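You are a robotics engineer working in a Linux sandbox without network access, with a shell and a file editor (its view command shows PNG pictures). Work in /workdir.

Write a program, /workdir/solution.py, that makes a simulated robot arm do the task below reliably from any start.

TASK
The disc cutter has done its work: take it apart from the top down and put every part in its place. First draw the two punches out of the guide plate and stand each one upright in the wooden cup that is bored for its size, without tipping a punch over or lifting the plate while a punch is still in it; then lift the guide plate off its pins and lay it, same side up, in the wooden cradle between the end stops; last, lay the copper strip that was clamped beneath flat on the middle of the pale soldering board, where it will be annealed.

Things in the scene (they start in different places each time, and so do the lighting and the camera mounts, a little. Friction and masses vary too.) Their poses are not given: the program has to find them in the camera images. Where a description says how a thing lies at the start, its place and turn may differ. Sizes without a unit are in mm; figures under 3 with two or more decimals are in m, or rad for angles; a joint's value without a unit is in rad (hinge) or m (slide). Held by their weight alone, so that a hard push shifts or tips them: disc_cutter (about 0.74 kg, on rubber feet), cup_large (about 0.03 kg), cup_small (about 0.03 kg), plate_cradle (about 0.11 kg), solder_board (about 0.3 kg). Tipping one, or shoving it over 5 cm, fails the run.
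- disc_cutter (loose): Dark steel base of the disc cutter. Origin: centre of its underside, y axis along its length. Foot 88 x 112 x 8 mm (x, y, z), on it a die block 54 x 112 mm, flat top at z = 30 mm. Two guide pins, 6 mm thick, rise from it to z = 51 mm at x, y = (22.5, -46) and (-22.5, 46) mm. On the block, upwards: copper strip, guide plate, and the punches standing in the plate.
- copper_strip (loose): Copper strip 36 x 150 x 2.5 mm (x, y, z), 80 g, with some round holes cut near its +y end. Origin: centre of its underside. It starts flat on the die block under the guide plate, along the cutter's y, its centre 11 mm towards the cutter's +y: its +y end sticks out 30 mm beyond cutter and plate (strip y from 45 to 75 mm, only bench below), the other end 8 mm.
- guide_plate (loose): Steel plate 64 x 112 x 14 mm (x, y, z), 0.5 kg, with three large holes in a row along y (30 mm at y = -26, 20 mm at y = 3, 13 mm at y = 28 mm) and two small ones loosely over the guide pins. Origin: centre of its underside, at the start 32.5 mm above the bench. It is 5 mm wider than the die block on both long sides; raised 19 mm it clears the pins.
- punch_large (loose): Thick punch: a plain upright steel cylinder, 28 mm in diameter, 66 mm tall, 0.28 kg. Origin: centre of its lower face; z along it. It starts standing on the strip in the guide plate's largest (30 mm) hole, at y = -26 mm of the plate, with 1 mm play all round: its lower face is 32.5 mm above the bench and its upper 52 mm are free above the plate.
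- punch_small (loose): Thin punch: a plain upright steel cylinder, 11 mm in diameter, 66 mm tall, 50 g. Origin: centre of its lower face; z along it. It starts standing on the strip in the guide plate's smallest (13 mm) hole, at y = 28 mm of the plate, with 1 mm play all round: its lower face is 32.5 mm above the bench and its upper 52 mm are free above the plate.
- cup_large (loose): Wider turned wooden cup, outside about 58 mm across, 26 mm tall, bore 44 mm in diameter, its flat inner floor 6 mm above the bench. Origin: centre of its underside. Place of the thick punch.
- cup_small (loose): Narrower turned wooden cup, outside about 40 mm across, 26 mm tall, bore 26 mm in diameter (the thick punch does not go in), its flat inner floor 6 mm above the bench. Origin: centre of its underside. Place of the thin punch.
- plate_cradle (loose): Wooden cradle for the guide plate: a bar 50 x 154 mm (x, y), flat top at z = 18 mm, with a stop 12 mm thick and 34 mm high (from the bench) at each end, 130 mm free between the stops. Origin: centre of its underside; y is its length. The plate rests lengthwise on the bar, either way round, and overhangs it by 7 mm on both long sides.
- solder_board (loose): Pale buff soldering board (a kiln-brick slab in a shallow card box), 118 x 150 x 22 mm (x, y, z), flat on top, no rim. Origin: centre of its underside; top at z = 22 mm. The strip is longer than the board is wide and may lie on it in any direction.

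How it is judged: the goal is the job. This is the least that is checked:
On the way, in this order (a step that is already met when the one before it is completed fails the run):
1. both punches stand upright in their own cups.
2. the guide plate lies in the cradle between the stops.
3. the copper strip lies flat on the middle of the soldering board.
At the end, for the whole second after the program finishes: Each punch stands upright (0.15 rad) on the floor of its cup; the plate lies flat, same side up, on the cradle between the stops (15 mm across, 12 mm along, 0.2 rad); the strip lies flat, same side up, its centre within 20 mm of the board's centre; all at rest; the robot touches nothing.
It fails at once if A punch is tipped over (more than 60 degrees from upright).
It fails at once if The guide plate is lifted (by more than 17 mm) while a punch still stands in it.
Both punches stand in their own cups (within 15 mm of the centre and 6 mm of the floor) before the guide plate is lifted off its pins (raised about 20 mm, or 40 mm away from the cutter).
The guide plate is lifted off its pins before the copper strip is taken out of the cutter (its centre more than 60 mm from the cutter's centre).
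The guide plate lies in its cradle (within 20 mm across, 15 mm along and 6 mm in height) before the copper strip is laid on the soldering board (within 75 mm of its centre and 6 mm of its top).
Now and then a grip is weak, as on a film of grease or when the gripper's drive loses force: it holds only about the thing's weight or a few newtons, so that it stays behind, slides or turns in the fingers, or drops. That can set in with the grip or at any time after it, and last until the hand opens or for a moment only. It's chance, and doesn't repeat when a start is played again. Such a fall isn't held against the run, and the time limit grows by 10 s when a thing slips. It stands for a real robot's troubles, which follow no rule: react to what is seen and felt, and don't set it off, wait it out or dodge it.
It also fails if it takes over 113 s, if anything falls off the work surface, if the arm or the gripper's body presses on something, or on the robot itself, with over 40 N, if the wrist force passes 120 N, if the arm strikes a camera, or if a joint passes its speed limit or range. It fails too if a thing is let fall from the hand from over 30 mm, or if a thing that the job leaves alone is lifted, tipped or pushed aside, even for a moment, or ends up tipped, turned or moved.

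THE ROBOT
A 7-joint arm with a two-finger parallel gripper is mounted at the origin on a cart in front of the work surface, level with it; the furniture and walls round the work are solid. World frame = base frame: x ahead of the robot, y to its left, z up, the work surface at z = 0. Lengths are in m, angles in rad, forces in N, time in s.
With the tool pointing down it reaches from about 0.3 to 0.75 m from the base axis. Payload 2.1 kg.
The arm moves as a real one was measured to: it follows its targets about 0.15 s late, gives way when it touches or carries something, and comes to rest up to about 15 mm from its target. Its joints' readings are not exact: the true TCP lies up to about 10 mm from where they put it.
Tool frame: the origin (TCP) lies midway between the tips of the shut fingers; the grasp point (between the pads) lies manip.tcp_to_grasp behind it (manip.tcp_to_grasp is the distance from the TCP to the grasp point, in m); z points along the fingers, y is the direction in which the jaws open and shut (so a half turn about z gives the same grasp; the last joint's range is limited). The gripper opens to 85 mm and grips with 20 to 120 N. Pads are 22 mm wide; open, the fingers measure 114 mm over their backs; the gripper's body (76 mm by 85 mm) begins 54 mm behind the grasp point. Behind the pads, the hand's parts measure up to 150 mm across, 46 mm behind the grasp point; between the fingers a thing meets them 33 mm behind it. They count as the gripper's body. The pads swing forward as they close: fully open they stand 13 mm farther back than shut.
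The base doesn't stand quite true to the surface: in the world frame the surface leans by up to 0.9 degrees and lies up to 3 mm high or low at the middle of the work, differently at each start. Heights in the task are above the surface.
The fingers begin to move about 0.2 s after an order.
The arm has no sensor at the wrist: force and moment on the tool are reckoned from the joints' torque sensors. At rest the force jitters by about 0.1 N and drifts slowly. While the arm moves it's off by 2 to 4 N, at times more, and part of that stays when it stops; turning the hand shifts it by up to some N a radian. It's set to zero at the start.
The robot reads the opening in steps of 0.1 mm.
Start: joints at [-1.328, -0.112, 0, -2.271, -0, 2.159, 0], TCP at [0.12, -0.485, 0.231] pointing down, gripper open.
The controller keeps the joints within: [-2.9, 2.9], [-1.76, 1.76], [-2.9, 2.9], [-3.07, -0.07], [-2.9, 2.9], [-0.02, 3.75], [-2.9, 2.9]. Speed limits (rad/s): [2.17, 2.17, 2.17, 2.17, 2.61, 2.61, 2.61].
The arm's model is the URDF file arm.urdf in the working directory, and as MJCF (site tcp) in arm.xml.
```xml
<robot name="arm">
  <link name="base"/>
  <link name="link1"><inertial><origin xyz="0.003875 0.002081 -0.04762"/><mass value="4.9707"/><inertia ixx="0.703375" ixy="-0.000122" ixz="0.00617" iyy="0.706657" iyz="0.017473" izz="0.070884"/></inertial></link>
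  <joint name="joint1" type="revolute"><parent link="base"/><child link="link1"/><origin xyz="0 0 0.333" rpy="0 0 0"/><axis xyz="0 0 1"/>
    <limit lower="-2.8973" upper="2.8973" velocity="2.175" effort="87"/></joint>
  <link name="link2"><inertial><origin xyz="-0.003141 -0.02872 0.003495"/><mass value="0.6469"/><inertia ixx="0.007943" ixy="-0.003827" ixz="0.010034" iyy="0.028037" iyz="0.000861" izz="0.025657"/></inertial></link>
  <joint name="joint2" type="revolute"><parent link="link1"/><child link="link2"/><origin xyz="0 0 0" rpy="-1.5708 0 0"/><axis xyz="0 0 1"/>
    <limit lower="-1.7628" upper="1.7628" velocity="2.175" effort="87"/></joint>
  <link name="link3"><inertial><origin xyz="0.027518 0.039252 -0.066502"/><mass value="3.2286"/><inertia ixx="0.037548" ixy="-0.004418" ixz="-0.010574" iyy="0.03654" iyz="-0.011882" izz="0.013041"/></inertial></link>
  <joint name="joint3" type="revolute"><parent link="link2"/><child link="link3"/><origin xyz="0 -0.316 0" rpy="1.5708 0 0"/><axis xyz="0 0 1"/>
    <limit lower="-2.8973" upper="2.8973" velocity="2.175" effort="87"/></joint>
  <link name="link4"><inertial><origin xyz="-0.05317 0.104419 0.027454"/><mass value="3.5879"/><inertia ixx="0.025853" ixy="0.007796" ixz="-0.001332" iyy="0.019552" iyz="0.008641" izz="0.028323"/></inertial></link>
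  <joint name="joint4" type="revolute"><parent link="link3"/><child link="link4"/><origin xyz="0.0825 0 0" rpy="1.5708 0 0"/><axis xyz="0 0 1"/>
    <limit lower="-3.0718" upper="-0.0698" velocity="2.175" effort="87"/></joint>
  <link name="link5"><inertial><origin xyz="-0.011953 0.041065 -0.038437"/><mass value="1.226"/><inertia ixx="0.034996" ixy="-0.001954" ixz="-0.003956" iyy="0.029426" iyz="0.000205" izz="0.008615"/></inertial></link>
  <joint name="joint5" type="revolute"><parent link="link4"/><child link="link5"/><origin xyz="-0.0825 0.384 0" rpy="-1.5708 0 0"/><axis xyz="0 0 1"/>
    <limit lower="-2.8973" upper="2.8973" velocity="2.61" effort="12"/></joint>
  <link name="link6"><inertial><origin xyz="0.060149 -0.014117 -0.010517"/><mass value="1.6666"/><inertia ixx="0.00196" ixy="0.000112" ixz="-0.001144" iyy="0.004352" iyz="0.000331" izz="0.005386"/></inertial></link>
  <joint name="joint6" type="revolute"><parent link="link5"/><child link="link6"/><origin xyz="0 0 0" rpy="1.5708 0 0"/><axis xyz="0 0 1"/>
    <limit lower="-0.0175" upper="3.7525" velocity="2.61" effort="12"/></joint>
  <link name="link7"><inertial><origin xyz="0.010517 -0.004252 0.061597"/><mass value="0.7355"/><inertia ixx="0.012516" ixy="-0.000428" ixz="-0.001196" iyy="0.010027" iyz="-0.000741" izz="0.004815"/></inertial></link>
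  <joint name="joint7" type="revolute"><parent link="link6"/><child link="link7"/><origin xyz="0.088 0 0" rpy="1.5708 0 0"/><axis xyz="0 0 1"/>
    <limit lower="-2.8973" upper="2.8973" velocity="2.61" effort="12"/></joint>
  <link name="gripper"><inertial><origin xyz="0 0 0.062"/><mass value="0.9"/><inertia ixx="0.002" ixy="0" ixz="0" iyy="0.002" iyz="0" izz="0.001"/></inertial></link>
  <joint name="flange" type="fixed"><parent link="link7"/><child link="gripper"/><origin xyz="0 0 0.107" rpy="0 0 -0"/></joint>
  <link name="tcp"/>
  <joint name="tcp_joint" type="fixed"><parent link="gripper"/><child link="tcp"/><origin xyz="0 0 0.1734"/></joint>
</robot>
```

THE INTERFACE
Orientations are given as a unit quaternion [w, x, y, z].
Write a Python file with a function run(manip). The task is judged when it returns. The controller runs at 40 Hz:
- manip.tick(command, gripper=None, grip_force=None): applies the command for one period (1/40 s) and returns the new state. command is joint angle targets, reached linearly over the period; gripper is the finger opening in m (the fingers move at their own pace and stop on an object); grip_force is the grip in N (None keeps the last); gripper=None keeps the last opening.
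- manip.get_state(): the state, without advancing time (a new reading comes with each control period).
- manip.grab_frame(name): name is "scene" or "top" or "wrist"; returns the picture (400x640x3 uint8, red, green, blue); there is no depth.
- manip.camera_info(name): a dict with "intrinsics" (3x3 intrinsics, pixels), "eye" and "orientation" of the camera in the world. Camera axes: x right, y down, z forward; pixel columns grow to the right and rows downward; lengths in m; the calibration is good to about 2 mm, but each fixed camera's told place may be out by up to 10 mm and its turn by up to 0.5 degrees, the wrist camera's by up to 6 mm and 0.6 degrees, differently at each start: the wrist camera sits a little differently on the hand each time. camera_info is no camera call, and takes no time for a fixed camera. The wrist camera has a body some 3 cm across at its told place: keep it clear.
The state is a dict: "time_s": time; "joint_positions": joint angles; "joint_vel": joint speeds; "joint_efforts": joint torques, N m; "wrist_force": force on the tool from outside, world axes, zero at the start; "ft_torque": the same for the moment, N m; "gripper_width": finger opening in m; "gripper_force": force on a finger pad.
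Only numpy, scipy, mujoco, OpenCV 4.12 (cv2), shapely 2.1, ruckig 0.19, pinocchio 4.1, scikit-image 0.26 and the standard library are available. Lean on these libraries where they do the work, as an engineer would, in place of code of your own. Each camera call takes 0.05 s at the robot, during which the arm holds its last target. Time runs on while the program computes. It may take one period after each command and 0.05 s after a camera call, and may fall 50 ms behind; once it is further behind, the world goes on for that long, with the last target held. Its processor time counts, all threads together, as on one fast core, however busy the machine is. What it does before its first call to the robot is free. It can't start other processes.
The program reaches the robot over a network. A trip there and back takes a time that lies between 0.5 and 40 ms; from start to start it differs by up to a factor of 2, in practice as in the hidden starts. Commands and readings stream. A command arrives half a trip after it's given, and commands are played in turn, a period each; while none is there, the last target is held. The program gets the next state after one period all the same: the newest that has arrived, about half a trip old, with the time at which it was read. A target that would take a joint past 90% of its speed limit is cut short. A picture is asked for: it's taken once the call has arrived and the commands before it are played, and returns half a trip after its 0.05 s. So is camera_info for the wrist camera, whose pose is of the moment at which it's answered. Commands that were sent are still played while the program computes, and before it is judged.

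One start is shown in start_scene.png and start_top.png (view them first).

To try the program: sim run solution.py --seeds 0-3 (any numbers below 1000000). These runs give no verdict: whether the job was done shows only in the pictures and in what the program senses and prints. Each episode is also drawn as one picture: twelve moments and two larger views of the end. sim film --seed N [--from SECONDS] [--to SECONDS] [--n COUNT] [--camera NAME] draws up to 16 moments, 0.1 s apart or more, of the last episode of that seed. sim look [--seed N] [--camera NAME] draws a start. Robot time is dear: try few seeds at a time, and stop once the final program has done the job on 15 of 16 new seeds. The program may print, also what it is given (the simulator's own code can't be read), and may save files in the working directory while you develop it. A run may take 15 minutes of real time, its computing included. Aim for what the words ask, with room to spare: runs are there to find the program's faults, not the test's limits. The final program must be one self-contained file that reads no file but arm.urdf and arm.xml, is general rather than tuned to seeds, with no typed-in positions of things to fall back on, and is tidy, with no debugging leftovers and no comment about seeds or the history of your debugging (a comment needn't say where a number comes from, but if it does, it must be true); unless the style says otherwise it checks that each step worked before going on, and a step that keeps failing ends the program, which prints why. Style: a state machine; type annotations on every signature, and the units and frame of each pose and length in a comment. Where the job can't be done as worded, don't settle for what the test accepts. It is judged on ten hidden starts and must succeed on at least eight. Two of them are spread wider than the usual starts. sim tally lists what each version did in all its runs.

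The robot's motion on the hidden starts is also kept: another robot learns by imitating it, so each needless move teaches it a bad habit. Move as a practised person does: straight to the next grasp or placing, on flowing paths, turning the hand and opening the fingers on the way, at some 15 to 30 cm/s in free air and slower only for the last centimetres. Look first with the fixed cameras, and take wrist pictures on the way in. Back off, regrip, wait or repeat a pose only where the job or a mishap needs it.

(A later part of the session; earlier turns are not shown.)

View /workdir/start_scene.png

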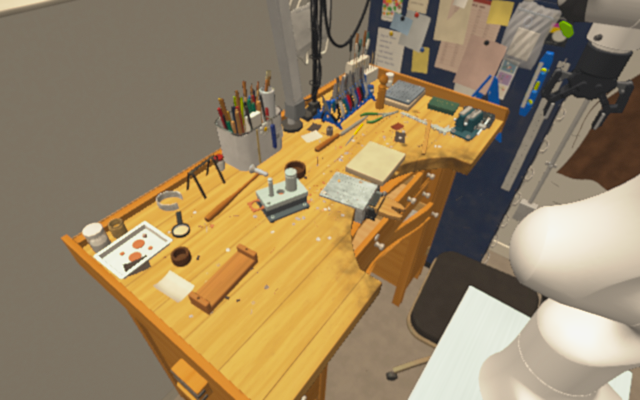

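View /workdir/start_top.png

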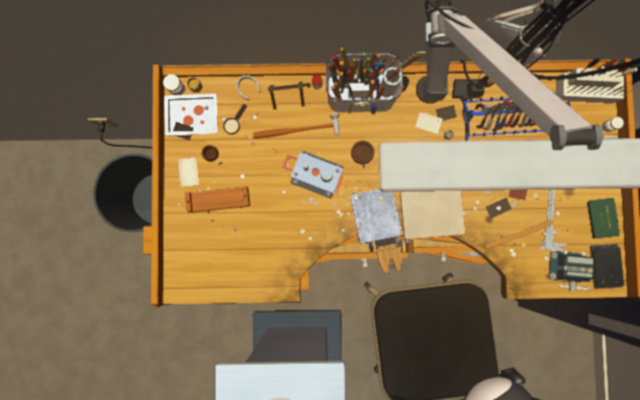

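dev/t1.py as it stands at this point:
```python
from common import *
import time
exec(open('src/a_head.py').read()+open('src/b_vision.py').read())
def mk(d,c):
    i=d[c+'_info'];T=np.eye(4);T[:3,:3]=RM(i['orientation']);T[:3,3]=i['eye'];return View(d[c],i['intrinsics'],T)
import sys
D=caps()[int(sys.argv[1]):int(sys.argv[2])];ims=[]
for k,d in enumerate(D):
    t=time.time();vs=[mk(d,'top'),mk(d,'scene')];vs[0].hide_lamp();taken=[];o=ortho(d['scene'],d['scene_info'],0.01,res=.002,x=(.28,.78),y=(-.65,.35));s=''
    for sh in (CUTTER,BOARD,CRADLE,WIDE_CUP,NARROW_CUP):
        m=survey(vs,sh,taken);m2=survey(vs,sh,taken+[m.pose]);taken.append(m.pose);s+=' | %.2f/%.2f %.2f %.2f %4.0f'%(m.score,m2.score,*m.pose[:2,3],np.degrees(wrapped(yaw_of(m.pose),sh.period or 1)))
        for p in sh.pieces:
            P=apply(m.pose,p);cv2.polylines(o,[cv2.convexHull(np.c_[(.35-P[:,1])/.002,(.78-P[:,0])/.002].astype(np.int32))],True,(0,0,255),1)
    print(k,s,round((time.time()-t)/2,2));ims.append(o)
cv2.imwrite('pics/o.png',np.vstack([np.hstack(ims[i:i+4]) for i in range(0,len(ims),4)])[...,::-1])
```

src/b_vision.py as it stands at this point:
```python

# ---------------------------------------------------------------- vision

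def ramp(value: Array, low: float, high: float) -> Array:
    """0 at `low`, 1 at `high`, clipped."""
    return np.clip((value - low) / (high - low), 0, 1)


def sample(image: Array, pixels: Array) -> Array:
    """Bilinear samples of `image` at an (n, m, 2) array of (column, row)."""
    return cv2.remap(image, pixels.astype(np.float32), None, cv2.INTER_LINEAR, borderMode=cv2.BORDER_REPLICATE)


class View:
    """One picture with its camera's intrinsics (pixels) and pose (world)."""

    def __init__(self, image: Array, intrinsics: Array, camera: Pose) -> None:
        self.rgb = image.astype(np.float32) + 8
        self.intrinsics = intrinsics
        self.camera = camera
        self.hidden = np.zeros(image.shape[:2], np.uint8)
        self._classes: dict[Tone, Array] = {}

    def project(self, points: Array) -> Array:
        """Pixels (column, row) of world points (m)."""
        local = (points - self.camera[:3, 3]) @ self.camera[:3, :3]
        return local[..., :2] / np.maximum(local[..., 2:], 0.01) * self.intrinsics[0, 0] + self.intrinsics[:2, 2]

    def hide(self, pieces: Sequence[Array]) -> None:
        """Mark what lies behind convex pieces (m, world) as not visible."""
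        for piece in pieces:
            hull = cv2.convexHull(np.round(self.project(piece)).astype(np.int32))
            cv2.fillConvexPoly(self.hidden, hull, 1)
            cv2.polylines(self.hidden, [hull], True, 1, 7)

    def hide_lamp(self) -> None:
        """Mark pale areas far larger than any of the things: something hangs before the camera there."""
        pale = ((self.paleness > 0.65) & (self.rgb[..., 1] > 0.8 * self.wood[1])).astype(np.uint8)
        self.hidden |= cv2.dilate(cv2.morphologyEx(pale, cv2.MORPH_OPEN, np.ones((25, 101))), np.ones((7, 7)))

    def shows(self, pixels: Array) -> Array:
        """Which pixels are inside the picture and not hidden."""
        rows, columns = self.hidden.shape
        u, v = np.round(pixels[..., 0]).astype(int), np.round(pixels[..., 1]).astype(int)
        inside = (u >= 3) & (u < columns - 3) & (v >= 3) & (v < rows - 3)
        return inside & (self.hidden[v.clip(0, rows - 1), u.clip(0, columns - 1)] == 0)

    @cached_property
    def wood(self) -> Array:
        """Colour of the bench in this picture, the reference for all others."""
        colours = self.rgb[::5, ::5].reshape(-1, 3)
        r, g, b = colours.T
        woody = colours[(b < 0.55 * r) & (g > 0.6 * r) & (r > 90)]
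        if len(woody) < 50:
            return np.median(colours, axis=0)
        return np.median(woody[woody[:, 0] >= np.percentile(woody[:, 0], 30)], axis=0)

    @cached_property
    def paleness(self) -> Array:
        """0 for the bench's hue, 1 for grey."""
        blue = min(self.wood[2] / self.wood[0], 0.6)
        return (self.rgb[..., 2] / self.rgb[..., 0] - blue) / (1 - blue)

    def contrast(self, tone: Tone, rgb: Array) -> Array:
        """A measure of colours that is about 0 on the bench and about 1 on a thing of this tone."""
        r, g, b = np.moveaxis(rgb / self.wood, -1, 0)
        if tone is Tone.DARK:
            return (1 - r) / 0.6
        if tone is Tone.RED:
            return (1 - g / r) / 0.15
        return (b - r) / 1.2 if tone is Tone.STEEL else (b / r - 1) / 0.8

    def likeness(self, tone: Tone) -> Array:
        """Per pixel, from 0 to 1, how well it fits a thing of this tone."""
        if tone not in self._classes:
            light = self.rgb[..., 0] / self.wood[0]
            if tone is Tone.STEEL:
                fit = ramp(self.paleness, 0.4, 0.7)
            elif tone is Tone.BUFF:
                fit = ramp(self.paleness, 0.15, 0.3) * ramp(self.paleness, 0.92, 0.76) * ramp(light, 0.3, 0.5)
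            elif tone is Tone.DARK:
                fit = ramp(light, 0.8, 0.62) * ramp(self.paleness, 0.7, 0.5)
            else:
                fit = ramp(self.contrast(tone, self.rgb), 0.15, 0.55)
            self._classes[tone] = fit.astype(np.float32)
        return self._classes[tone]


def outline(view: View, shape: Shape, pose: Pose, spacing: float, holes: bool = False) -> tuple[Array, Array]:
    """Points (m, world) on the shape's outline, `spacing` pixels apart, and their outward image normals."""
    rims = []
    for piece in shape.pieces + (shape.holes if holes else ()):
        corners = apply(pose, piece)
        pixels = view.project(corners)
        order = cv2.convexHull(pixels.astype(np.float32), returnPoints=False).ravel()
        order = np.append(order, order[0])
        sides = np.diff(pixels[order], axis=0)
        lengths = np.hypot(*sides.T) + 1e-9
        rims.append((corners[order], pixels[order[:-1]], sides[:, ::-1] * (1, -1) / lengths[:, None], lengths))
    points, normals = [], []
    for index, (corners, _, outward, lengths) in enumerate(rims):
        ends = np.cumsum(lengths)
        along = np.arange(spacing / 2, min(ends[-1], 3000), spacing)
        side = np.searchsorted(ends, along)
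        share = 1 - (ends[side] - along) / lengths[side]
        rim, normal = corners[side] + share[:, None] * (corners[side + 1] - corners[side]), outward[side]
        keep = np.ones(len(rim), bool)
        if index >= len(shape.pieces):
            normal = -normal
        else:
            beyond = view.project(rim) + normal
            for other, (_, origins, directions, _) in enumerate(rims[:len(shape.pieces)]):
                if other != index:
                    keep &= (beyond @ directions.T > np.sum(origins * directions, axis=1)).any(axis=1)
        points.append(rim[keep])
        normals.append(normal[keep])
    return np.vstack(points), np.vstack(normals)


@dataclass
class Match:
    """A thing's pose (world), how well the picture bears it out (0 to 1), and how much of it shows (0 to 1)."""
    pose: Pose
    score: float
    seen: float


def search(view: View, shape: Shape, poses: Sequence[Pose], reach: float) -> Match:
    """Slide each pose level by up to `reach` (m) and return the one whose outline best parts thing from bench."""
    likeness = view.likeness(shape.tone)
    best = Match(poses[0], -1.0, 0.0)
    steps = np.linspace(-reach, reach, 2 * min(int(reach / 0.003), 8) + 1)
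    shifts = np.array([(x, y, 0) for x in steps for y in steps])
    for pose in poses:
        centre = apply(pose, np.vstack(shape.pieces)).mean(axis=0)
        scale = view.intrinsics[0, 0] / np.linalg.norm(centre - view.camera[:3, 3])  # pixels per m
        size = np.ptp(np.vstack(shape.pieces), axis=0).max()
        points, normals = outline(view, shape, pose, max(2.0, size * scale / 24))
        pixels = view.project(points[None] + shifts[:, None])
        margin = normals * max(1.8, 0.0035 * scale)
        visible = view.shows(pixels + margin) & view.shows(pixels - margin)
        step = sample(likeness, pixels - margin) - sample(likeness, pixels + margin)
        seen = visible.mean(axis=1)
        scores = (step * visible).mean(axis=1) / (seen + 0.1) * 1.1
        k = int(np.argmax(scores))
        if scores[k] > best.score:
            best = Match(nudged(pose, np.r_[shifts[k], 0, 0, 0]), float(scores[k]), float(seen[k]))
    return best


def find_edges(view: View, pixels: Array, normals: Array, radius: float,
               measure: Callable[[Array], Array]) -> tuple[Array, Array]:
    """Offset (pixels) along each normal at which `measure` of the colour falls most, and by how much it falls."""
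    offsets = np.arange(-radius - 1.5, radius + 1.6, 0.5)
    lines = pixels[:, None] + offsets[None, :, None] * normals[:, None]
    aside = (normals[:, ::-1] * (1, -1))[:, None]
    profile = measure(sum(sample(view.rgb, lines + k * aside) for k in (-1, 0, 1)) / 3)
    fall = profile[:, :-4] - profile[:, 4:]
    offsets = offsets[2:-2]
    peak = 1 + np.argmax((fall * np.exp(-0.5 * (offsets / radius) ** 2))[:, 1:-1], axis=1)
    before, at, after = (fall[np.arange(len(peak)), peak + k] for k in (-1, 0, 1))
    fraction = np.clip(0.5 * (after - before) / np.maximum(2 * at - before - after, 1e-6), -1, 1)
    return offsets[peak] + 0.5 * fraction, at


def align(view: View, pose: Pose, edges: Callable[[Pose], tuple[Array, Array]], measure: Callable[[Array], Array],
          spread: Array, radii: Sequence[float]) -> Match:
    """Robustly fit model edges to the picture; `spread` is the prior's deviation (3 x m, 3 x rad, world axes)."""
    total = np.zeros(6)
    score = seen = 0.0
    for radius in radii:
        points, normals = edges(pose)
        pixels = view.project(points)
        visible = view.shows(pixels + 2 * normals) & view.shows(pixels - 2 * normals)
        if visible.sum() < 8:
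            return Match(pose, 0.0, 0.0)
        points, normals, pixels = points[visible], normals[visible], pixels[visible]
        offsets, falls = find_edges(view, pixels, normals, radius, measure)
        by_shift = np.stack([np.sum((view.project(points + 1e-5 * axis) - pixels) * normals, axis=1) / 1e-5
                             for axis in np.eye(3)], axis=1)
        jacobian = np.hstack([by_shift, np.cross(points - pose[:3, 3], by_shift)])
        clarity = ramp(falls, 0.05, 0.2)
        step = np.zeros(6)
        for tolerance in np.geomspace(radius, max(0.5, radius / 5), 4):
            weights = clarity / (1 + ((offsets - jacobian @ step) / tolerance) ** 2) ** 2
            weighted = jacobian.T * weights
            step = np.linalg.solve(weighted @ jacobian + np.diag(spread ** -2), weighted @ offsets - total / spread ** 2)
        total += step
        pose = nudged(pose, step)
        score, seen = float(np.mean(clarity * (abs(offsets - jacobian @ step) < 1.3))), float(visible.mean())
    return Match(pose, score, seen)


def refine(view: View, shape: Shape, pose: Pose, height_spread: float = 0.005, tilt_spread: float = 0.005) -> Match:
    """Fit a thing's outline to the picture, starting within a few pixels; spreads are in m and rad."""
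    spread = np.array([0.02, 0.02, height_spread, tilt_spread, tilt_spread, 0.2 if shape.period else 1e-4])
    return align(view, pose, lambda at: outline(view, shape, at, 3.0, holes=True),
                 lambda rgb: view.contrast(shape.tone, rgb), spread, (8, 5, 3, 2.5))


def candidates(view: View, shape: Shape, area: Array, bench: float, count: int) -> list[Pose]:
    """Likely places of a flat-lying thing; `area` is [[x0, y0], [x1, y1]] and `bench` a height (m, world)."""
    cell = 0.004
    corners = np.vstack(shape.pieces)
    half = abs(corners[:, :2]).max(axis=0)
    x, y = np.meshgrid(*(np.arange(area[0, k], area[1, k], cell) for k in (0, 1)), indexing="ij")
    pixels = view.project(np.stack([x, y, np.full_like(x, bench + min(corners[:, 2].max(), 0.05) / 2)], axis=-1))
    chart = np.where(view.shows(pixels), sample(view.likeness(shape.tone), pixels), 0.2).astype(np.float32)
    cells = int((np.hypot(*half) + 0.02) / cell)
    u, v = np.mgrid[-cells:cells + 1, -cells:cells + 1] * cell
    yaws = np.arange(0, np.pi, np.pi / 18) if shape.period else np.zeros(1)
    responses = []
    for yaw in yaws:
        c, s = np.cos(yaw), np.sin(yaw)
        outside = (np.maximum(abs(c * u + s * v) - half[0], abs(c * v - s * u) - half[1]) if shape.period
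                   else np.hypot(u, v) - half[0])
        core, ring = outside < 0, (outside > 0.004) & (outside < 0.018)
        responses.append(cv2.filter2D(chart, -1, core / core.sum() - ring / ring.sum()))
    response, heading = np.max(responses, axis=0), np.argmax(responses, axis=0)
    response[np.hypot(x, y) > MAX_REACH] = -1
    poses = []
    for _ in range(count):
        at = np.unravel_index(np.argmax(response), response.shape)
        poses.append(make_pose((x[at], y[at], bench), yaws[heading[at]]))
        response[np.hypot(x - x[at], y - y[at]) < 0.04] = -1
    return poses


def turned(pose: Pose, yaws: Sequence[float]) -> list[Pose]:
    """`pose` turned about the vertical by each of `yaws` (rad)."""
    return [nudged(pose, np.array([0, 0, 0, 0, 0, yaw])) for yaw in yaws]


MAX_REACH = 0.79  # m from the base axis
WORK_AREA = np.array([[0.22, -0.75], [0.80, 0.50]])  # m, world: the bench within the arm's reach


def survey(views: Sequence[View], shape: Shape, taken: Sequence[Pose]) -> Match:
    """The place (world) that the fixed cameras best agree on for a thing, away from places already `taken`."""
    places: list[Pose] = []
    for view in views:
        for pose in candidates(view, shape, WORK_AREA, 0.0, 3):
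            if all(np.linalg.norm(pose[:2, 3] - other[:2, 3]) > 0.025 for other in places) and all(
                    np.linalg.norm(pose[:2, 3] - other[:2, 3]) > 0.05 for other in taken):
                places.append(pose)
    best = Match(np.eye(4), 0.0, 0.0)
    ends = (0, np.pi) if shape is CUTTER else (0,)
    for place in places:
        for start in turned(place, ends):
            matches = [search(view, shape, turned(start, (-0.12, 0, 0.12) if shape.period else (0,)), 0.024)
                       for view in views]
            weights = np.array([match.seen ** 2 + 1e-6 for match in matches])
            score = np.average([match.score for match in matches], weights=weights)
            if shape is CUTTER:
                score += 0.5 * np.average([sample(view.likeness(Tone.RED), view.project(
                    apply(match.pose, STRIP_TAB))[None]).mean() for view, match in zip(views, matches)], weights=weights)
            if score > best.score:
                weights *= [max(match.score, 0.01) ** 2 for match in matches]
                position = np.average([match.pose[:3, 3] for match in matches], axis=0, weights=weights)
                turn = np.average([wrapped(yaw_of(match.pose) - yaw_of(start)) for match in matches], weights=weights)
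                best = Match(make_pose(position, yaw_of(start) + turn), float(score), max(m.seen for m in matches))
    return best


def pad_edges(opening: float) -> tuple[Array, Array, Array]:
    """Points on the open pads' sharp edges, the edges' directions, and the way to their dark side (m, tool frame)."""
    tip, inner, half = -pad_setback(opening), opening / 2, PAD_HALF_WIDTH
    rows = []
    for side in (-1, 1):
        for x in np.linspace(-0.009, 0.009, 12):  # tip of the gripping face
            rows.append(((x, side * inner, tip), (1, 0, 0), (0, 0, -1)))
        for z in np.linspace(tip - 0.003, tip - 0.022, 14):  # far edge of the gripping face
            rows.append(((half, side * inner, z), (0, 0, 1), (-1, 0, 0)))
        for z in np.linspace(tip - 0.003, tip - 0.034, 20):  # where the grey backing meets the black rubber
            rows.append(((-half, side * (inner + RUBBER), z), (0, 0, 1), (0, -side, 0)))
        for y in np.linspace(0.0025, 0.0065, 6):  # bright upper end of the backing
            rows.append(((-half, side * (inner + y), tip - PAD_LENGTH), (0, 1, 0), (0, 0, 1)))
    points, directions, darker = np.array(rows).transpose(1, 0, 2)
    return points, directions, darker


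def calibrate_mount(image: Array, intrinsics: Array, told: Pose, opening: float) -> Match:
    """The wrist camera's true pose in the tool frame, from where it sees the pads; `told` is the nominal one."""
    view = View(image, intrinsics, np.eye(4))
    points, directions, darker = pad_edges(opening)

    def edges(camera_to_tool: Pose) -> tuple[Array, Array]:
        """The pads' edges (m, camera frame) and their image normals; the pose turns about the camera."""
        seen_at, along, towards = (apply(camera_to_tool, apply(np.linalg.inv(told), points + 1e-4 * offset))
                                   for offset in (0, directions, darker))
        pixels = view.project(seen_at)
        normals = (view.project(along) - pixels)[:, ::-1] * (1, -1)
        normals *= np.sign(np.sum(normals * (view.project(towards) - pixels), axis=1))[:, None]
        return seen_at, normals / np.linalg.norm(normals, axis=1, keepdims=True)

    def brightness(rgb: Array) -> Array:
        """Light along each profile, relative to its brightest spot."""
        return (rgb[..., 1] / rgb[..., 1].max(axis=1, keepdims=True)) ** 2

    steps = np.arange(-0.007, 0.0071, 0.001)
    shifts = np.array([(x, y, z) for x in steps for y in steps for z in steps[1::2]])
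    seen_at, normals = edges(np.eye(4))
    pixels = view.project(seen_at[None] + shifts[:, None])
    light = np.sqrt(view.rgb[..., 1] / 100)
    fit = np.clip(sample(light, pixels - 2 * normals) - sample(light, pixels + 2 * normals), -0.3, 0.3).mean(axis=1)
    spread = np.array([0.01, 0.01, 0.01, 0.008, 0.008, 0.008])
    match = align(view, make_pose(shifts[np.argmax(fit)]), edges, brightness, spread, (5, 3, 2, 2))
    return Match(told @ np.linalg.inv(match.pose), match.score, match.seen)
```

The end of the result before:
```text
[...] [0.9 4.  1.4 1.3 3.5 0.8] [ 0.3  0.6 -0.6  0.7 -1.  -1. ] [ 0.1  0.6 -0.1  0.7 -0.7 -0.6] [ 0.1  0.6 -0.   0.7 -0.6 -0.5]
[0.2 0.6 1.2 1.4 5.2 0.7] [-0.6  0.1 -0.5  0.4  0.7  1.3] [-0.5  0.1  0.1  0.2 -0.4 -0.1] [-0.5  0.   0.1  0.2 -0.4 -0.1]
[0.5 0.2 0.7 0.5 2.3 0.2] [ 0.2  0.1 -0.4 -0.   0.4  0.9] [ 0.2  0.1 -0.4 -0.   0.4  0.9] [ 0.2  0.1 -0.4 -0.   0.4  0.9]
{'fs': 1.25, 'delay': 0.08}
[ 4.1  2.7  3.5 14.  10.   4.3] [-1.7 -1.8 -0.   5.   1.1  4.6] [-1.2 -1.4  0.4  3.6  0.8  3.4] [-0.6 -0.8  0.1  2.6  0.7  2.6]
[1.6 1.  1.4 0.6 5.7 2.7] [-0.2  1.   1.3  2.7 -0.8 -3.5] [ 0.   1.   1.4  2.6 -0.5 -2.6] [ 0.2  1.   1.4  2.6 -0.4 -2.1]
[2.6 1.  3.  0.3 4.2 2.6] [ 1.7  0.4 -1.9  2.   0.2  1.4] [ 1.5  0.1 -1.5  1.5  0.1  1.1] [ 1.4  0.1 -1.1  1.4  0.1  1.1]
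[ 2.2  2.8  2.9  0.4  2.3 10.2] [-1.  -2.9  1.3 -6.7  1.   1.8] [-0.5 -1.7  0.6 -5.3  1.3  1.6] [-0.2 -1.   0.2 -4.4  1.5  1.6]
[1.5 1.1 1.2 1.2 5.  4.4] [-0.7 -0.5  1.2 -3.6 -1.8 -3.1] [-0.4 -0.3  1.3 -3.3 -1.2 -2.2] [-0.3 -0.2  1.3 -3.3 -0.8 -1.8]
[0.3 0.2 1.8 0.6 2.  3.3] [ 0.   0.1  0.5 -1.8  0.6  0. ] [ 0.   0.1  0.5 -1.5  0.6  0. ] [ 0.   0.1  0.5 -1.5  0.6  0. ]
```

```bash
cd /workdir; python - <<'E'
s=open('src/b_vision.py').read()
s=s.replace("keepdims=True)) ** 2","keepdims=True)) ** 1.7").replace("np.linspace(-0.009, 0.009, 12)","np.linspace(-0.006, 0.008, 10)").replace("np.linspace(tip - 0.003, tip - 0.034, 20)","np.linspace(tip - 0.006, tip - 0.034, 20)")
open('src/b_vision.py','w').write(s)
E
cat > src/d_job.py <<'E'

# ---------------------------------------------------------------- the job

@dataclass(frozen=True, eq=False)
class Part:
    """A thing to be moved, how it is held and where it goes. Lengths in m, forces in N."""
    shape: Shape
    home: Pose  # cutter frame
    width: float  # between the pads
    weight: float
    force: float
    opening: float  # of the fingers on the way in
    tips: float  # height of the fingertips in the part's frame while it is held
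    lift: float  # straight up before it may move sideways
    place: Shape
    seat: float  # height at which it rests, frame of its place

    @property
    def top(self) -> float:
        """Height (m) of its top in its own frame."""
        return float(self.shape.pieces[0][:, 2].max())

    @property
    def is_punch(self) -> bool:
        """Whether it is one of the punches."""
        return self.shape in (THICK, THIN)


PARTS = (
    Part(THICK, make_pose((0, THICK_Y, PLATE_SEAT)), width=0.028, weight=2.7, force=60, opening=0.054, tips=0.029,
         lift=0.044, place=WIDE_CUP, seat=CUP_FLOOR),
    Part(THIN, make_pose((0, THIN_Y, PLATE_SEAT)), width=0.011, weight=0.5, force=40, opening=0.036, tips=0.029,
         lift=0.044, place=NARROW_CUP, seat=CUP_FLOOR),
    Part(PLATE, make_pose((0, 0, PLATE_SEAT)), width=0.064, weight=4.9, force=80, opening=FULL_OPENING, tips=-0.005,
         lift=0.031, place=CRADLE, seat=CRADLE_BAR),
    Part(STRIP, make_pose((0, STRIP_Y, DIE_TOP)), width=0.036, weight=0.8, force=30, opening=0.044, tips=0.0,
         lift=0.029, place=BOARD, seat=BOARD_TOP),
)
GRIP_AXES = np.array([[0, -1, 0], [-1, 0, 0], [0, 0, -1.0]])  # tool axes in a part's frame: jaws across its width
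HOVER = 0.055  # m above the bench at which a carried part is clear of cups, cradle and board
MAX_WRIST_TURN = 2.78  # rad of the last joint
MAX_TRIES = 4


class State(Enum):
    """The steps; all but the first and the last are gone through for each part."""
    SURVEY = auto()
    APPROACH = auto()
    GRASP = auto()
    CARRY = auto()
    SET_DOWN = auto()
    CHECK = auto()
    SEARCH = auto()
    DONE = auto()


class GiveUp(Exception):
    """A step keeps failing; the message says why."""


class Job:
    """The state machine. Each state's method does its step, checks it and returns the next state."""

    def __init__(self, manip: Any) -> None:
        self.arm = Arm(manip)
        self.poses: dict[Shape, Pose] = {}  # world, as best known
        self.todo = list(PARTS)
        self.at_home = True  # whether the current part is still seated in the cutter
        self.in_hand = np.eye(4)  # the held part in the tool frame
        self.tries = 0

    @property
    def part(self) -> Part:
        """The part being worked on."""
        return self.todo[0]

    def run(self) -> None:
        """Go through the states until the job is done."""
        steps = {State.SURVEY: self.survey, State.APPROACH: self.approach, State.GRASP: self.grasp,
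                 State.CARRY: self.carry, State.SET_DOWN: self.set_down, State.CHECK: self.check,
                 State.SEARCH: self.search}
        state = State.SURVEY
        while state is not State.DONE:
            state = steps[state]()

    def say(self, message: str) -> None:
        """Report progress."""
        print(f"{self.arm.state['time_s']:5.1f} s  {self.part.shape.name}: {message}")

    def mishap(self, why: str, then: State = State.SEARCH) -> State:
        """Count a failed step against the current part and go on to `then`."""
        self.say(why)
        self.tries += 1
        if self.tries > MAX_TRIES:
            raise GiveUp(f"{self.part.shape.name}: {why}, after {MAX_TRIES} fresh tries")
        return then

    # ---- planning

    def nearest_turn(self, tool: Pose, period: float) -> Array:
        """Tool coordinates for `tool`, turned about its z by the multiple of `period` (rad) that turns least."""
        options = [tool_coordinates(tool @ make_pose((0, 0, 0), turn)) for turn in np.arange(0, 2 * np.pi, period)]
        now = self.arm.goal[3]
        return min(options, key=lambda at: abs(at[3] - now) + 10 * (
            abs(np.arctan2(at[1], at[0]) - at[3]) > MAX_WRIST_TURN))

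    def grip_pose(self, pose: Pose) -> Pose:
        """Tool pose that holds the current part when that is at `pose`."""
        grip = make_pose((0, 0, self.part.tips - pad_setback(self.part.width)))
        grip[:3, :3] = GRIP_AXES
        return pose @ grip

    def grasp_goal(self) -> Array:
        """Tool coordinates at which to close on the current part."""
        return self.nearest_turn(self.grip_pose(self.poses[self.part.shape]), np.pi)

    def place_goal(self) -> Array:
        """Tool coordinates at which the held part rests in its place."""
        place = self.poses[self.part.place]
        position = place[:3, 3] + (0, 0, self.part.seat)
        if self.part.is_punch:
            yaws = yaw_of(tool_pose(self.arm.goal) @ self.in_hand) + np.linspace(-1.5, 1.5, 13)
        else:
            yaws = yaw_of(place) + np.array([0, np.pi])
        options = [tool_coordinates(make_pose(position, yaw) @ np.linalg.inv(self.in_hand)) for yaw in yaws]
        return min(options, key=lambda at: abs(at[3] - self.arm.goal[3]) + 10 * self.is_awkward(at))

    def is_awkward(self, at: Array) -> bool:
        """Whether tool coordinates overturn the wrist or bring the hand's wide side near another punch."""
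        hand = shapely.LineString(apply(tool_pose(at), np.array([(0, -0.065, 0), (0, 0.065, 0)]))[:, :2])
        crowded = self.part.is_punch and any(hand.distance(shapely.Point(top[:2])) < 0.04 for top in self.punch_tops())
        return crowded or abs(np.arctan2(at[1], at[0]) - at[3]) > MAX_WRIST_TURN

    def punch_tops(self) -> list[Array]:
        """Centres (m, world) of the tops of the punches, the current one aside."""
        return [apply(self.poses[shape], np.array([0, 0, PUNCH_LENGTH])) for shape in (THICK, THIN)
                if shape is not self.part.shape]

    def travel(self, goal: Array, clear: float, held: bool) -> Stroke:
        """Plan one arc to tool coordinates `goal`: up to TCP height `clear` (m, world) before going sideways,
        over the punches on the way, and down. Returns the sideways stroke."""
        arm, start = self.arm, self.arm.goal
        sideways = (goal - start) * (np.arange(6) != 2)
        bodies = [box(both(0.012), both(max(arm.opening, self.part.opening) / 2 + 0.015), (-pad_setback(0.03),))]
        if held:
            bodies.append(apply(self.in_hand, self.part.shape.pieces[0] * (1, 1, 0)))
        shares = np.linspace(0, 1, 21)
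        needed = np.full(len(shares), min(clear, goal[2]))
        needed[0] = clear
        tops = np.array(self.punch_tops())
        for k, share in enumerate(shares):
            tool = tool_pose(start + share * sideways)
            for corners in (apply(tool, body) for body in bodies):
                near = shapely.distance(shapely.multipoints(corners[:, :2]).convex_hull, shapely.points(tops[:, :2]))
                for top in tops[near < 0.028]:
                    needed[k] = max(needed[k], top[2] + 0.012 + start[2] - corners[:, 2].min())
        cruise = max(needed.max() + 0.008, start[2], goal[2])

        arm.add(upward(cruise - start[2]), NEAR_SPEED if held else AIR_SPEED)
        times = np.linspace(arm.clock, arm.end, 30)
        heights = np.maximum.accumulate([arm.planned(time)[2] for time in times])
        glide = arm.add(sideways, AIR_SPEED)
        passing = np.array([glide.time_of(share) for share in shares])
        passing[0] = glide.start
        delay = max(0.0, *(times[np.argmax(heights >= height)] - time for height, time in zip(needed, passing)))
        glide.start += delay

        drop = cruise - goal[2]
        sink = arm.add(upward(-drop), np.clip(drop / (0.5 * glide.duration), 0.04, AIR_SPEED))
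        early = [time + delay - (sink.time_of((cruise - height) / drop) - sink.start)
                 for height, time in zip(needed, passing) if height > goal[2] and drop > 0]
        sink.start = max(glide.start, glide.end + 0.15 - sink.duration, *early)
        return glide

    def steer(self, goal: Array) -> Stroke:
        """Bend the pending motion sideways so that it ends over tool coordinates `goal`."""
        return self.arm.add((goal - self.arm.goal) * (np.arange(6) != 2), NEAR_SPEED)

    # ---- sensing

    def solids(self, *shapes: Shape) -> list[Array]:
        """The convex pieces (m, world) of things where they are thought to be."""
        return [apply(self.poses[shape], piece) for shape in shapes for piece in shape.pieces]

    def seat_parts(self, cutter: Pose) -> None:
        """Take `cutter` (world) as the cutter's pose, and with it the poses of the parts still in it."""
        self.poses[CUTTER] = cutter
        for part in self.todo if self.at_home else self.todo[1:]:
            self.poses[part.shape] = cutter @ part.home

    def sight_cutter(self, view: View, first: bool) -> bool:
        """Correct the cutter's pose from the guide plate on it; the `first` look sets the bench height too."""
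        cutter = self.poses[CUTTER]
        if first:
            cutter = search(view, CUTTER, turned(cutter, (-0.08, 0, 0.08)), 0.027).pose
        view.hide([apply(cutter @ part.home, part.shape.pieces[0]) for part in self.todo if part.is_punch])
        seat = make_pose((0, 0, PLATE_SEAT))
        match = refine(view, PLATE, cutter @ seat, 0.02, 0.01)
        if first:
            match = refine(view, PLATE, match.pose, 0.02, 0.01)
        self.say(f"plate {match.score:.2f} {match.seen:.2f} {np.round(1e3 * (match.pose - self.poses[PLATE])[:3, 3], 1)} tilt {np.round(match.pose[:2, 2] * 57.3, 1)}")
        if match.score < 0.6 or match.seen < 0.2:
            return False
        found = levelled(match.pose) @ np.linalg.inv(seat)
        if first:
            shift = (found - self.poses[CUTTER])[:3, 3] * (0.5, 0.5, 1)
            for part in PARTS:
                self.poses[part.place] = nudged(self.poses[part.place], np.r_[shift, 0, 0, 0])
        self.seat_parts(found)
        return True

    def sight(self, view: View, shape: Shape, reach: float, height_spread: float = 0.004) -> bool:
        """Correct the pose of a flat-lying thing that is within `reach` (m) of where it is thought to be."""
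        guess = self.poses[shape]
        rough = search(view, shape, turned(guess, (0, -0.07, 0.07) if shape.period else (0,)), reach)
        match = refine(view, shape, rough.pose, height_spread)
        self.say(f"{shape.name} {rough.score:.2f} {match.score:.2f} {match.seen:.2f} {np.round(1e3 * (match.pose - guess)[:3, 3], 1)} {57.3*wrapped(yaw_of(match.pose)-yaw_of(guess)):.1f}")
        if rough.score < 0.3 or match.score < 0.55 or match.seen < 0.15:
            return False
        self.poses[shape] = levelled(match.pose)
        return True

    def sight_part(self) -> bool:
        """Take a wrist picture and correct the current part's pose."""
        view, _ = self.arm.wrist_view()
        if self.at_home and self.part.shape is not STRIP:
            return self.sight_cutter(view, first=False)
        return self.sight(view, self.part.shape, 0.009, 0.0005)

    def sight_place(self) -> bool:
        """Take a wrist picture; correct how far a punch has slid in the fingers and the pose of the part's place."""
        view, tool = self.arm.wrist_view()
        part = self.part
        if part.is_punch:
            slid = [tool @ self.in_hand @ make_pose((0, 0, -length)) for length in np.arange(-0.004, 0.034, 0.002)]
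            match = search(view, part.shape, slid, 0.0)
            self.say(f"slid {match.score:.2f} {(np.linalg.inv(tool) @ match.pose - self.in_hand)[2, 3] * 1e3:.0f}")
            if match.score > 0.5:
                self.in_hand = np.linalg.inv(tool) @ match.pose
        view.hide([apply(tool @ self.in_hand, PLATE_BODY if part.shape is PLATE else part.shape.pieces[0])])
        return self.sight(view, part.place, 0.024)

    def has_lost_part(self) -> bool:
        """Whether the fingers have closed well past the part's width."""
        return self.arm.width < self.part.width - 0.004

    def lower_until_touch(self, height: float, held: bool) -> bool:
        """Descend, slowly for the last stretch, until something stops the tool about TCP `height` (m, world)."""
        arm = self.arm
        near = arm.add(upward(min(0.0, height + 0.012 - arm.goal[2])), NEAR_SPEED)
        arm.add(upward(height - 0.014 - arm.goal[2]), TOUCH_SPEED, max(near.start, near.end - 0.25))
        forces: list[float] = []

        def stopped() -> bool:
            """Whether the tool is pushed up, or hangs back from its path, or the part is gone."""
            forces.append(arm.state["wrist_force"][2])
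            arm.yielding = arm.tool[2, 3] < height + 0.008
            push = forces[-1] - np.median(forces[-20:])
            return (push > 2.5 and arm.lag[2] < -0.002) or arm.lag[2] < -0.006 or (held and self.has_lost_part())

        touched = arm.run_until(arm.end + 0.2, stopped)
        arm.yielding = True
        self.say(f"touch {touched} {1e3 * (arm.tool[2, 3] - height):.1f} lag {np.round(arm.lag[:3] * 1e3, 1)}")
        arm.rest_here(press=0.002)
        return touched

    # ---- states

    def survey(self) -> State:
        """Calibrate the wrist camera and find the cutter and the four places with the fixed cameras."""
        for _ in range(MAX_TRIES):
            missing = [] if self.arm.calibrate() else ["finger pads"]
            views = [self.arm.fixed_view("top"), self.arm.fixed_view("scene")]
            self.poses.clear()
            for shape in (CUTTER, BOARD, CRADLE, WIDE_CUP, NARROW_CUP):
                match = survey(views, shape, list(self.poses.values()))
                self.poses[shape] = match.pose
                missing += [shape.name] * (match.score < 0.35)
            if not missing:
                self.seat_parts(self.poses[CUTTER])
                return State.APPROACH
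        raise GiveUp("cannot see the " + ", ".join(missing))

    def approach(self) -> State:
        """Bring the open hand over the part, looking on the way in."""
        arm, part = self.arm, self.part
        first = part is PARTS[0] and self.tries == 0
        goal = self.grasp_goal()
        goal[2] = self.poses[part.shape][2, 3] + part.top + (0.022 if part.is_punch else 0.035)
        glide = self.travel(goal, arm.goal[2] - 0.008, held=False)
        arm.run_until(glide.start + 0.1)
        arm.opening, arm.grip_force = part.opening, part.force
        if first:
            arm.run_until(glide.end - 0.45)
            if self.sight_cutter(arm.wrist_view()[0], first=True):
                goal = self.grasp_goal()
                goal[2] = self.poses[part.shape][2, 3] + part.top + 0.022
                arm.add(goal - arm.goal, NEAR_SPEED)
        arm.run_until(arm.end - 0.1)
        return State.GRASP if self.sight_part() else self.mishap("not seen where it should be")

    def grasp(self) -> State:
        """Lower the fingers round the part and close them."""
        arm, part = self.arm, self.part
        goal = self.grasp_goal()
        self.steer(goal)
        if part.shape is STRIP:
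            if not self.lower_until_touch(goal[2] - pad_setback(part.opening) + pad_setback(part.width), held=False):
                return self.mishap("the fingertips found nothing to rest on")
        else:
            arm.add(goal - arm.goal, NEAR_SPEED)
            if arm.run_until(arm.end - 0.05, lambda: arm.lag[2] < -0.007):
                arm.rest_here()
                return self.mishap("the fingers met something on the way down")
        arm.opening = 0.0
        widths: list[float] = []

        def closed() -> bool:
            """Whether the fingers have moved and come to rest."""
            widths.append(arm.width)
            arm.yielding |= arm.width < part.width + 0.004
            return len(widths) > 12 and widths[-4] - widths[-1] < 0.0003

        arm.run_until(arm.clock + 1.5, closed)
        self.say(f"closed {arm.width * 1e3:.1f} {arm.state['gripper_force']:.0f} off {np.round(1e3 * (tool_coordinates(arm.tool) - goal), 1)} F {np.round(arm.state['wrist_force'], 1)}")
        arm.rest_here()
        if abs(arm.width - part.width) > 0.003:
            return self.mishap(f"the fingers closed to {arm.width * 1e3:.0f} mm")
        self.in_hand = np.linalg.inv(tool_pose(goal)) @ self.poses[part.shape]
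        if part.shape is PLATE:
            along = (np.linalg.inv(arm.tool) @ self.poses[PLATE])[0, 3]
            self.in_hand[0, 3] = along
        return State.CARRY

    def carry(self) -> State:
        """Draw the part straight up, take it over its place and look at that."""
        arm, part = self.arm, self.part
        arm.carried = part.weight
        clear = arm.goal[2] + part.lift
        glide = self.travel(self.place_goal() + upward(HOVER - part.seat), clear, held=True)
        lost = arm.run_until(glide.start, self.has_lost_part)
        arm.yielding = False
        if lost or arm.run_until(arm.end - 0.1, self.has_lost_part):
            return self.mishap("slipped out of the fingers")
        self.at_home = False
        if not self.sight_place():
            raise GiveUp(f"cannot see the {part.place.name}")
        return State.SET_DOWN

    def set_down(self) -> State:
        """Lower the part until it rests, and let go."""
        arm, part = self.arm, self.part
        goal = self.place_goal()
        correction = self.steer(goal)
        if np.linalg.norm(correction.change[:2]) > 0.008:
            arm.run_until(correction.end - 0.3)
        touched = self.lower_until_touch(goal[2], held=True)
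        if self.has_lost_part():
            return self.mishap("slipped out of the fingers")
        if not touched:
            return self.mishap("met nothing to rest on")
        arm.carried = 0.0
        arm.opening = min(FULL_OPENING, part.width + 0.018)
        arm.run_until(arm.clock + 1.0, lambda: arm.width > part.width + 0.005)
        self.poses[part.shape] = levelled(arm.tool @ self.in_hand)
        return State.CHECK

    def check(self) -> State:
        """Rise clear of the part and see, on the way up, that it rests as it should."""
        arm, part = self.arm, self.part
        arm.yielding = False
        rise = arm.add(upward(part.top - part.tips + (0.018 if part.is_punch else 0.045)), 0.16)
        arm.run_until(rise.time_of(0.65))
        view, _ = arm.wrist_view()
        if not (self.sight(view, part.shape, 0.006, 0.002) and self.is_in_place()):
            return self.mishap("does not rest in its place")
        self.say("in its place")
        self.todo.pop(0)
        self.tries, self.at_home = 0, True
        if self.todo:
            return State.APPROACH
        arm.run_until(arm.end + 0.3)
        return State.DONE

    def is_in_place(self) -> bool:
        """Whether the current part's pose is where it belongs."""
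        part = self.part
        offset = np.linalg.inv(self.poses[part.place]) @ self.poses[part.shape]
        self.say(f"offset {np.round(1e3 * (offset[:3, 3] - (0, 0, part.seat)), 1)} {57.3 * wrapped(yaw_of(offset), np.pi):.1f}")
        askew = part.shape is PLATE and abs(wrapped(yaw_of(offset), np.pi)) > 0.12
        return np.linalg.norm(offset[:2, 3]) < 0.011 and abs(offset[2, 3] - part.seat) < 0.009 and not askew

    def search(self) -> State:
        """Open the hand, rise and find the part again."""
        arm = self.arm
        arm.halt()
        arm.opening, arm.carried, arm.yielding = FULL_OPENING, 0.0, False
        arm.add(upward(0.15 - arm.goal[2]), AIR_SPEED)
        for _ in range(4):
            arm.run_until(arm.clock + 0.5)
            arm.wrist_view()
        arm.fixed_view("scene")
        raise GiveUp("lost")


def levelled(pose: Pose) -> Pose:
    """`pose` without its tilt."""
    return make_pose(pose[:3, 3], yaw_of(pose))


def run(manip: Any) -> None:
    """Do the job, or stop and say why not."""
    try:
        Job(manip).run()
        print("done: all four parts are in their places")
    except GiveUp as reason:
        print(f"giving up: {reason}")
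E
cat > dev/tail.py <<'E'

import pickle as _pk, time as _tm
_run=run
def run(manip):
    L=[];Pc=[];fits=[];J={}
    class Rec:
        def __getattr__(s,n): return getattr(manip,n)
        def tick(s,q,g=None,f=None):
            a=J['j'].arm
            if 'HOOK' in globals(): g,f=HOOK(J['j'],g,f)
            st=manip.tick(q,g,f);L.append(dict(st,cmd=np.array(q),g=g,lag=a.lag.copy(),ref=a.planned(a.clock),y=a.yielding,trim=a.trim.copy(),x=tool_coordinates(a.forward(st['joint_positions']))));return st
        def grab_frame(s,n):
            im=manip.grab_frame(n);Pc.append(dict(n=n,im=im,t=manip.get_state()['time_s'],fits=[]));return im
    global refine,View
    r0=refine;v0=View.__init__
    def vi(s,im,K,C):
        v0(s,im,K,C);Pc[-1].update(K=K,C=C,hidden=s.hidden,poses=dict((k.name,v) for k,v in J['j'].poses.items()));s.rec=Pc[-1]
    View.__init__=vi
    def refine(view,shape,*a,**k):
        m=r0(view,shape,*a,**k);view.rec['fits'].append((shape.name,m.pose,m.score));return m
    i0=Job.__init__
    def ini(s,m): J['j']=s;i0(s,m)
    Job.__init__=ini
    try: _run(Rec())
    finally:
        fn='data/run_%d.pkl'%(_tm.time_ns()//1000000%100000000);_pk.dump((L,Pc),open(fn,'wb'));print(fn)
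E
cat > dev/build.sh <<'E'
cd /workdir; cat src/a_head.py src/b_vision.py src/c_arm.py src/d_job.py > solution.py; cat solution.py dev/tail.py > dev/rec.py
E
sh dev/build.sh; sim run dev/rec.py --seeds 0
```

```text
seed 0: ran (30.55 s, 0.71 s of it while the program computed)
  peaks (forces smoothed over 0.04 s; joint_speed as a share of its limit): {'wrist_N': 12.19, 'joint_speed': 0.35}
  printed:
      3.3 s  thick punch: plate 0.99 0.57 [-0.1 -4.6  6.3] tilt [-0.2  0.2]
      3.8 s  thick punch: plate 0.98 0.64 [ 1.4 -0.7  1.9] tilt [-0.5 -0.4]
      5.1 s  thick punch: closed 26.7 59 off [0.5 0.  1.3 1.7 0.8 1.9] F [ 0.5 -1.1  0.6]
      7.3 s  thick punch: slid 0.84 10
      7.3 s  thick punch: wide cup 0.93 0.91 0.72 [ 3.5 -2.6 -0.8] -0.0
      8.4 s  thick punch: touch True -3.8 lag [-0.3  0.4 -2.5]
      9.2 s  thick punch: thick punch 0.96 0.98 0.89 [ 0.  -0.7  4.2] -0.0
      9.2 s  thick punch: offset [ 0.4 -1.1  0.3] -21.5
      9.2 s  thick punch: in its place
     10.6 s  thin punch: plate 0.97 0.63 [ 2.7 -0.1  0.7] tilt [-0.3 -0.1]
     11.9 s  thin punch: closed 9.7 40 off [-1.4 -0.3  0.7 -1.1 -0.8 -2.6] F [ 2.2 -0.4 -0.5]
     13.6 s  thin punch: slid 0.81 10
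     13.6 s  thin punch: narrow cup 0.92 0.98 0.68 [ 2.9 -8.7 -2.4] 0.0
     14.9 s  thin punch: touch True -6.0 lag [ 0.2  0.1 -2.5]
     15.7 s  thin punch: thin punch 0.98 1.00 0.80 [-0.1 -1.9  1.3] 0.0
     15.7 s  thin punch: offset [-0.2 -2.  -4.7] -21.2
     15.7 s  thin punch: in its place
     16.9 s  guide plate: plate 0.98 1.00 [-0.8  0.4 -1.7] tilt [-0.3  0.5]
     18.1 s  guide plate: closed 62.2 93 off [-0.4 -0.2  1.6  1.5 -0.2 -0.5] F [1.1 0.8 1.1]
     20.3 s  guide plate: cradle 0.80 0.91 0.33 [ 4.2 -4.9 -7.9] 3.6
     21.1 s  guide plate: touch True 8.4 lag [ 0.5 -0.9 -3.2]
     21.9 s  guide plate: guide plate 0.94 0.98 0.87 [-0.6  0.9 -2. ] 0.1
     21.9 s  guide plate: offset [-0.4  1.5  6.2] 0.0
     21.9 s  guide plate: in its place
     23.8 s  copper strip: copper strip 0.98 0.99 0.85 [-0.8  0.3  0.4] 0.1
     24.8 s  copper strip: touch True -0.5 lag [ 0.8  0.3 -2.1]
     25.2 s  copper strip: closed 34.3 31 off [ 1.2 -0.9 -0.2  1.4  0.5  3.3] F [0.9 0.3 0.9]
     27.1 s  copper strip: soldering board 0.91 0.98 0.63 [ 1.6 -0.3 -1.9] -1.3
     28.0 s  copper strip: touch True 3.3 lag [-0.9  0.5 -2.6]
     28.7 s  copper strip: copper strip 0.95 1.00 0.65 [-0.1  1.  -1.8] -0.1
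     28.7 s  copper strip: offset [1.  0.4 1.5] -0.2
     28.7 s  copper strip: in its place
    done: all four parts are in their places
    data/run_25871046.pkl
seed 0 drawn, picture: /workdir/pics/film_26_0.png
1 run
```

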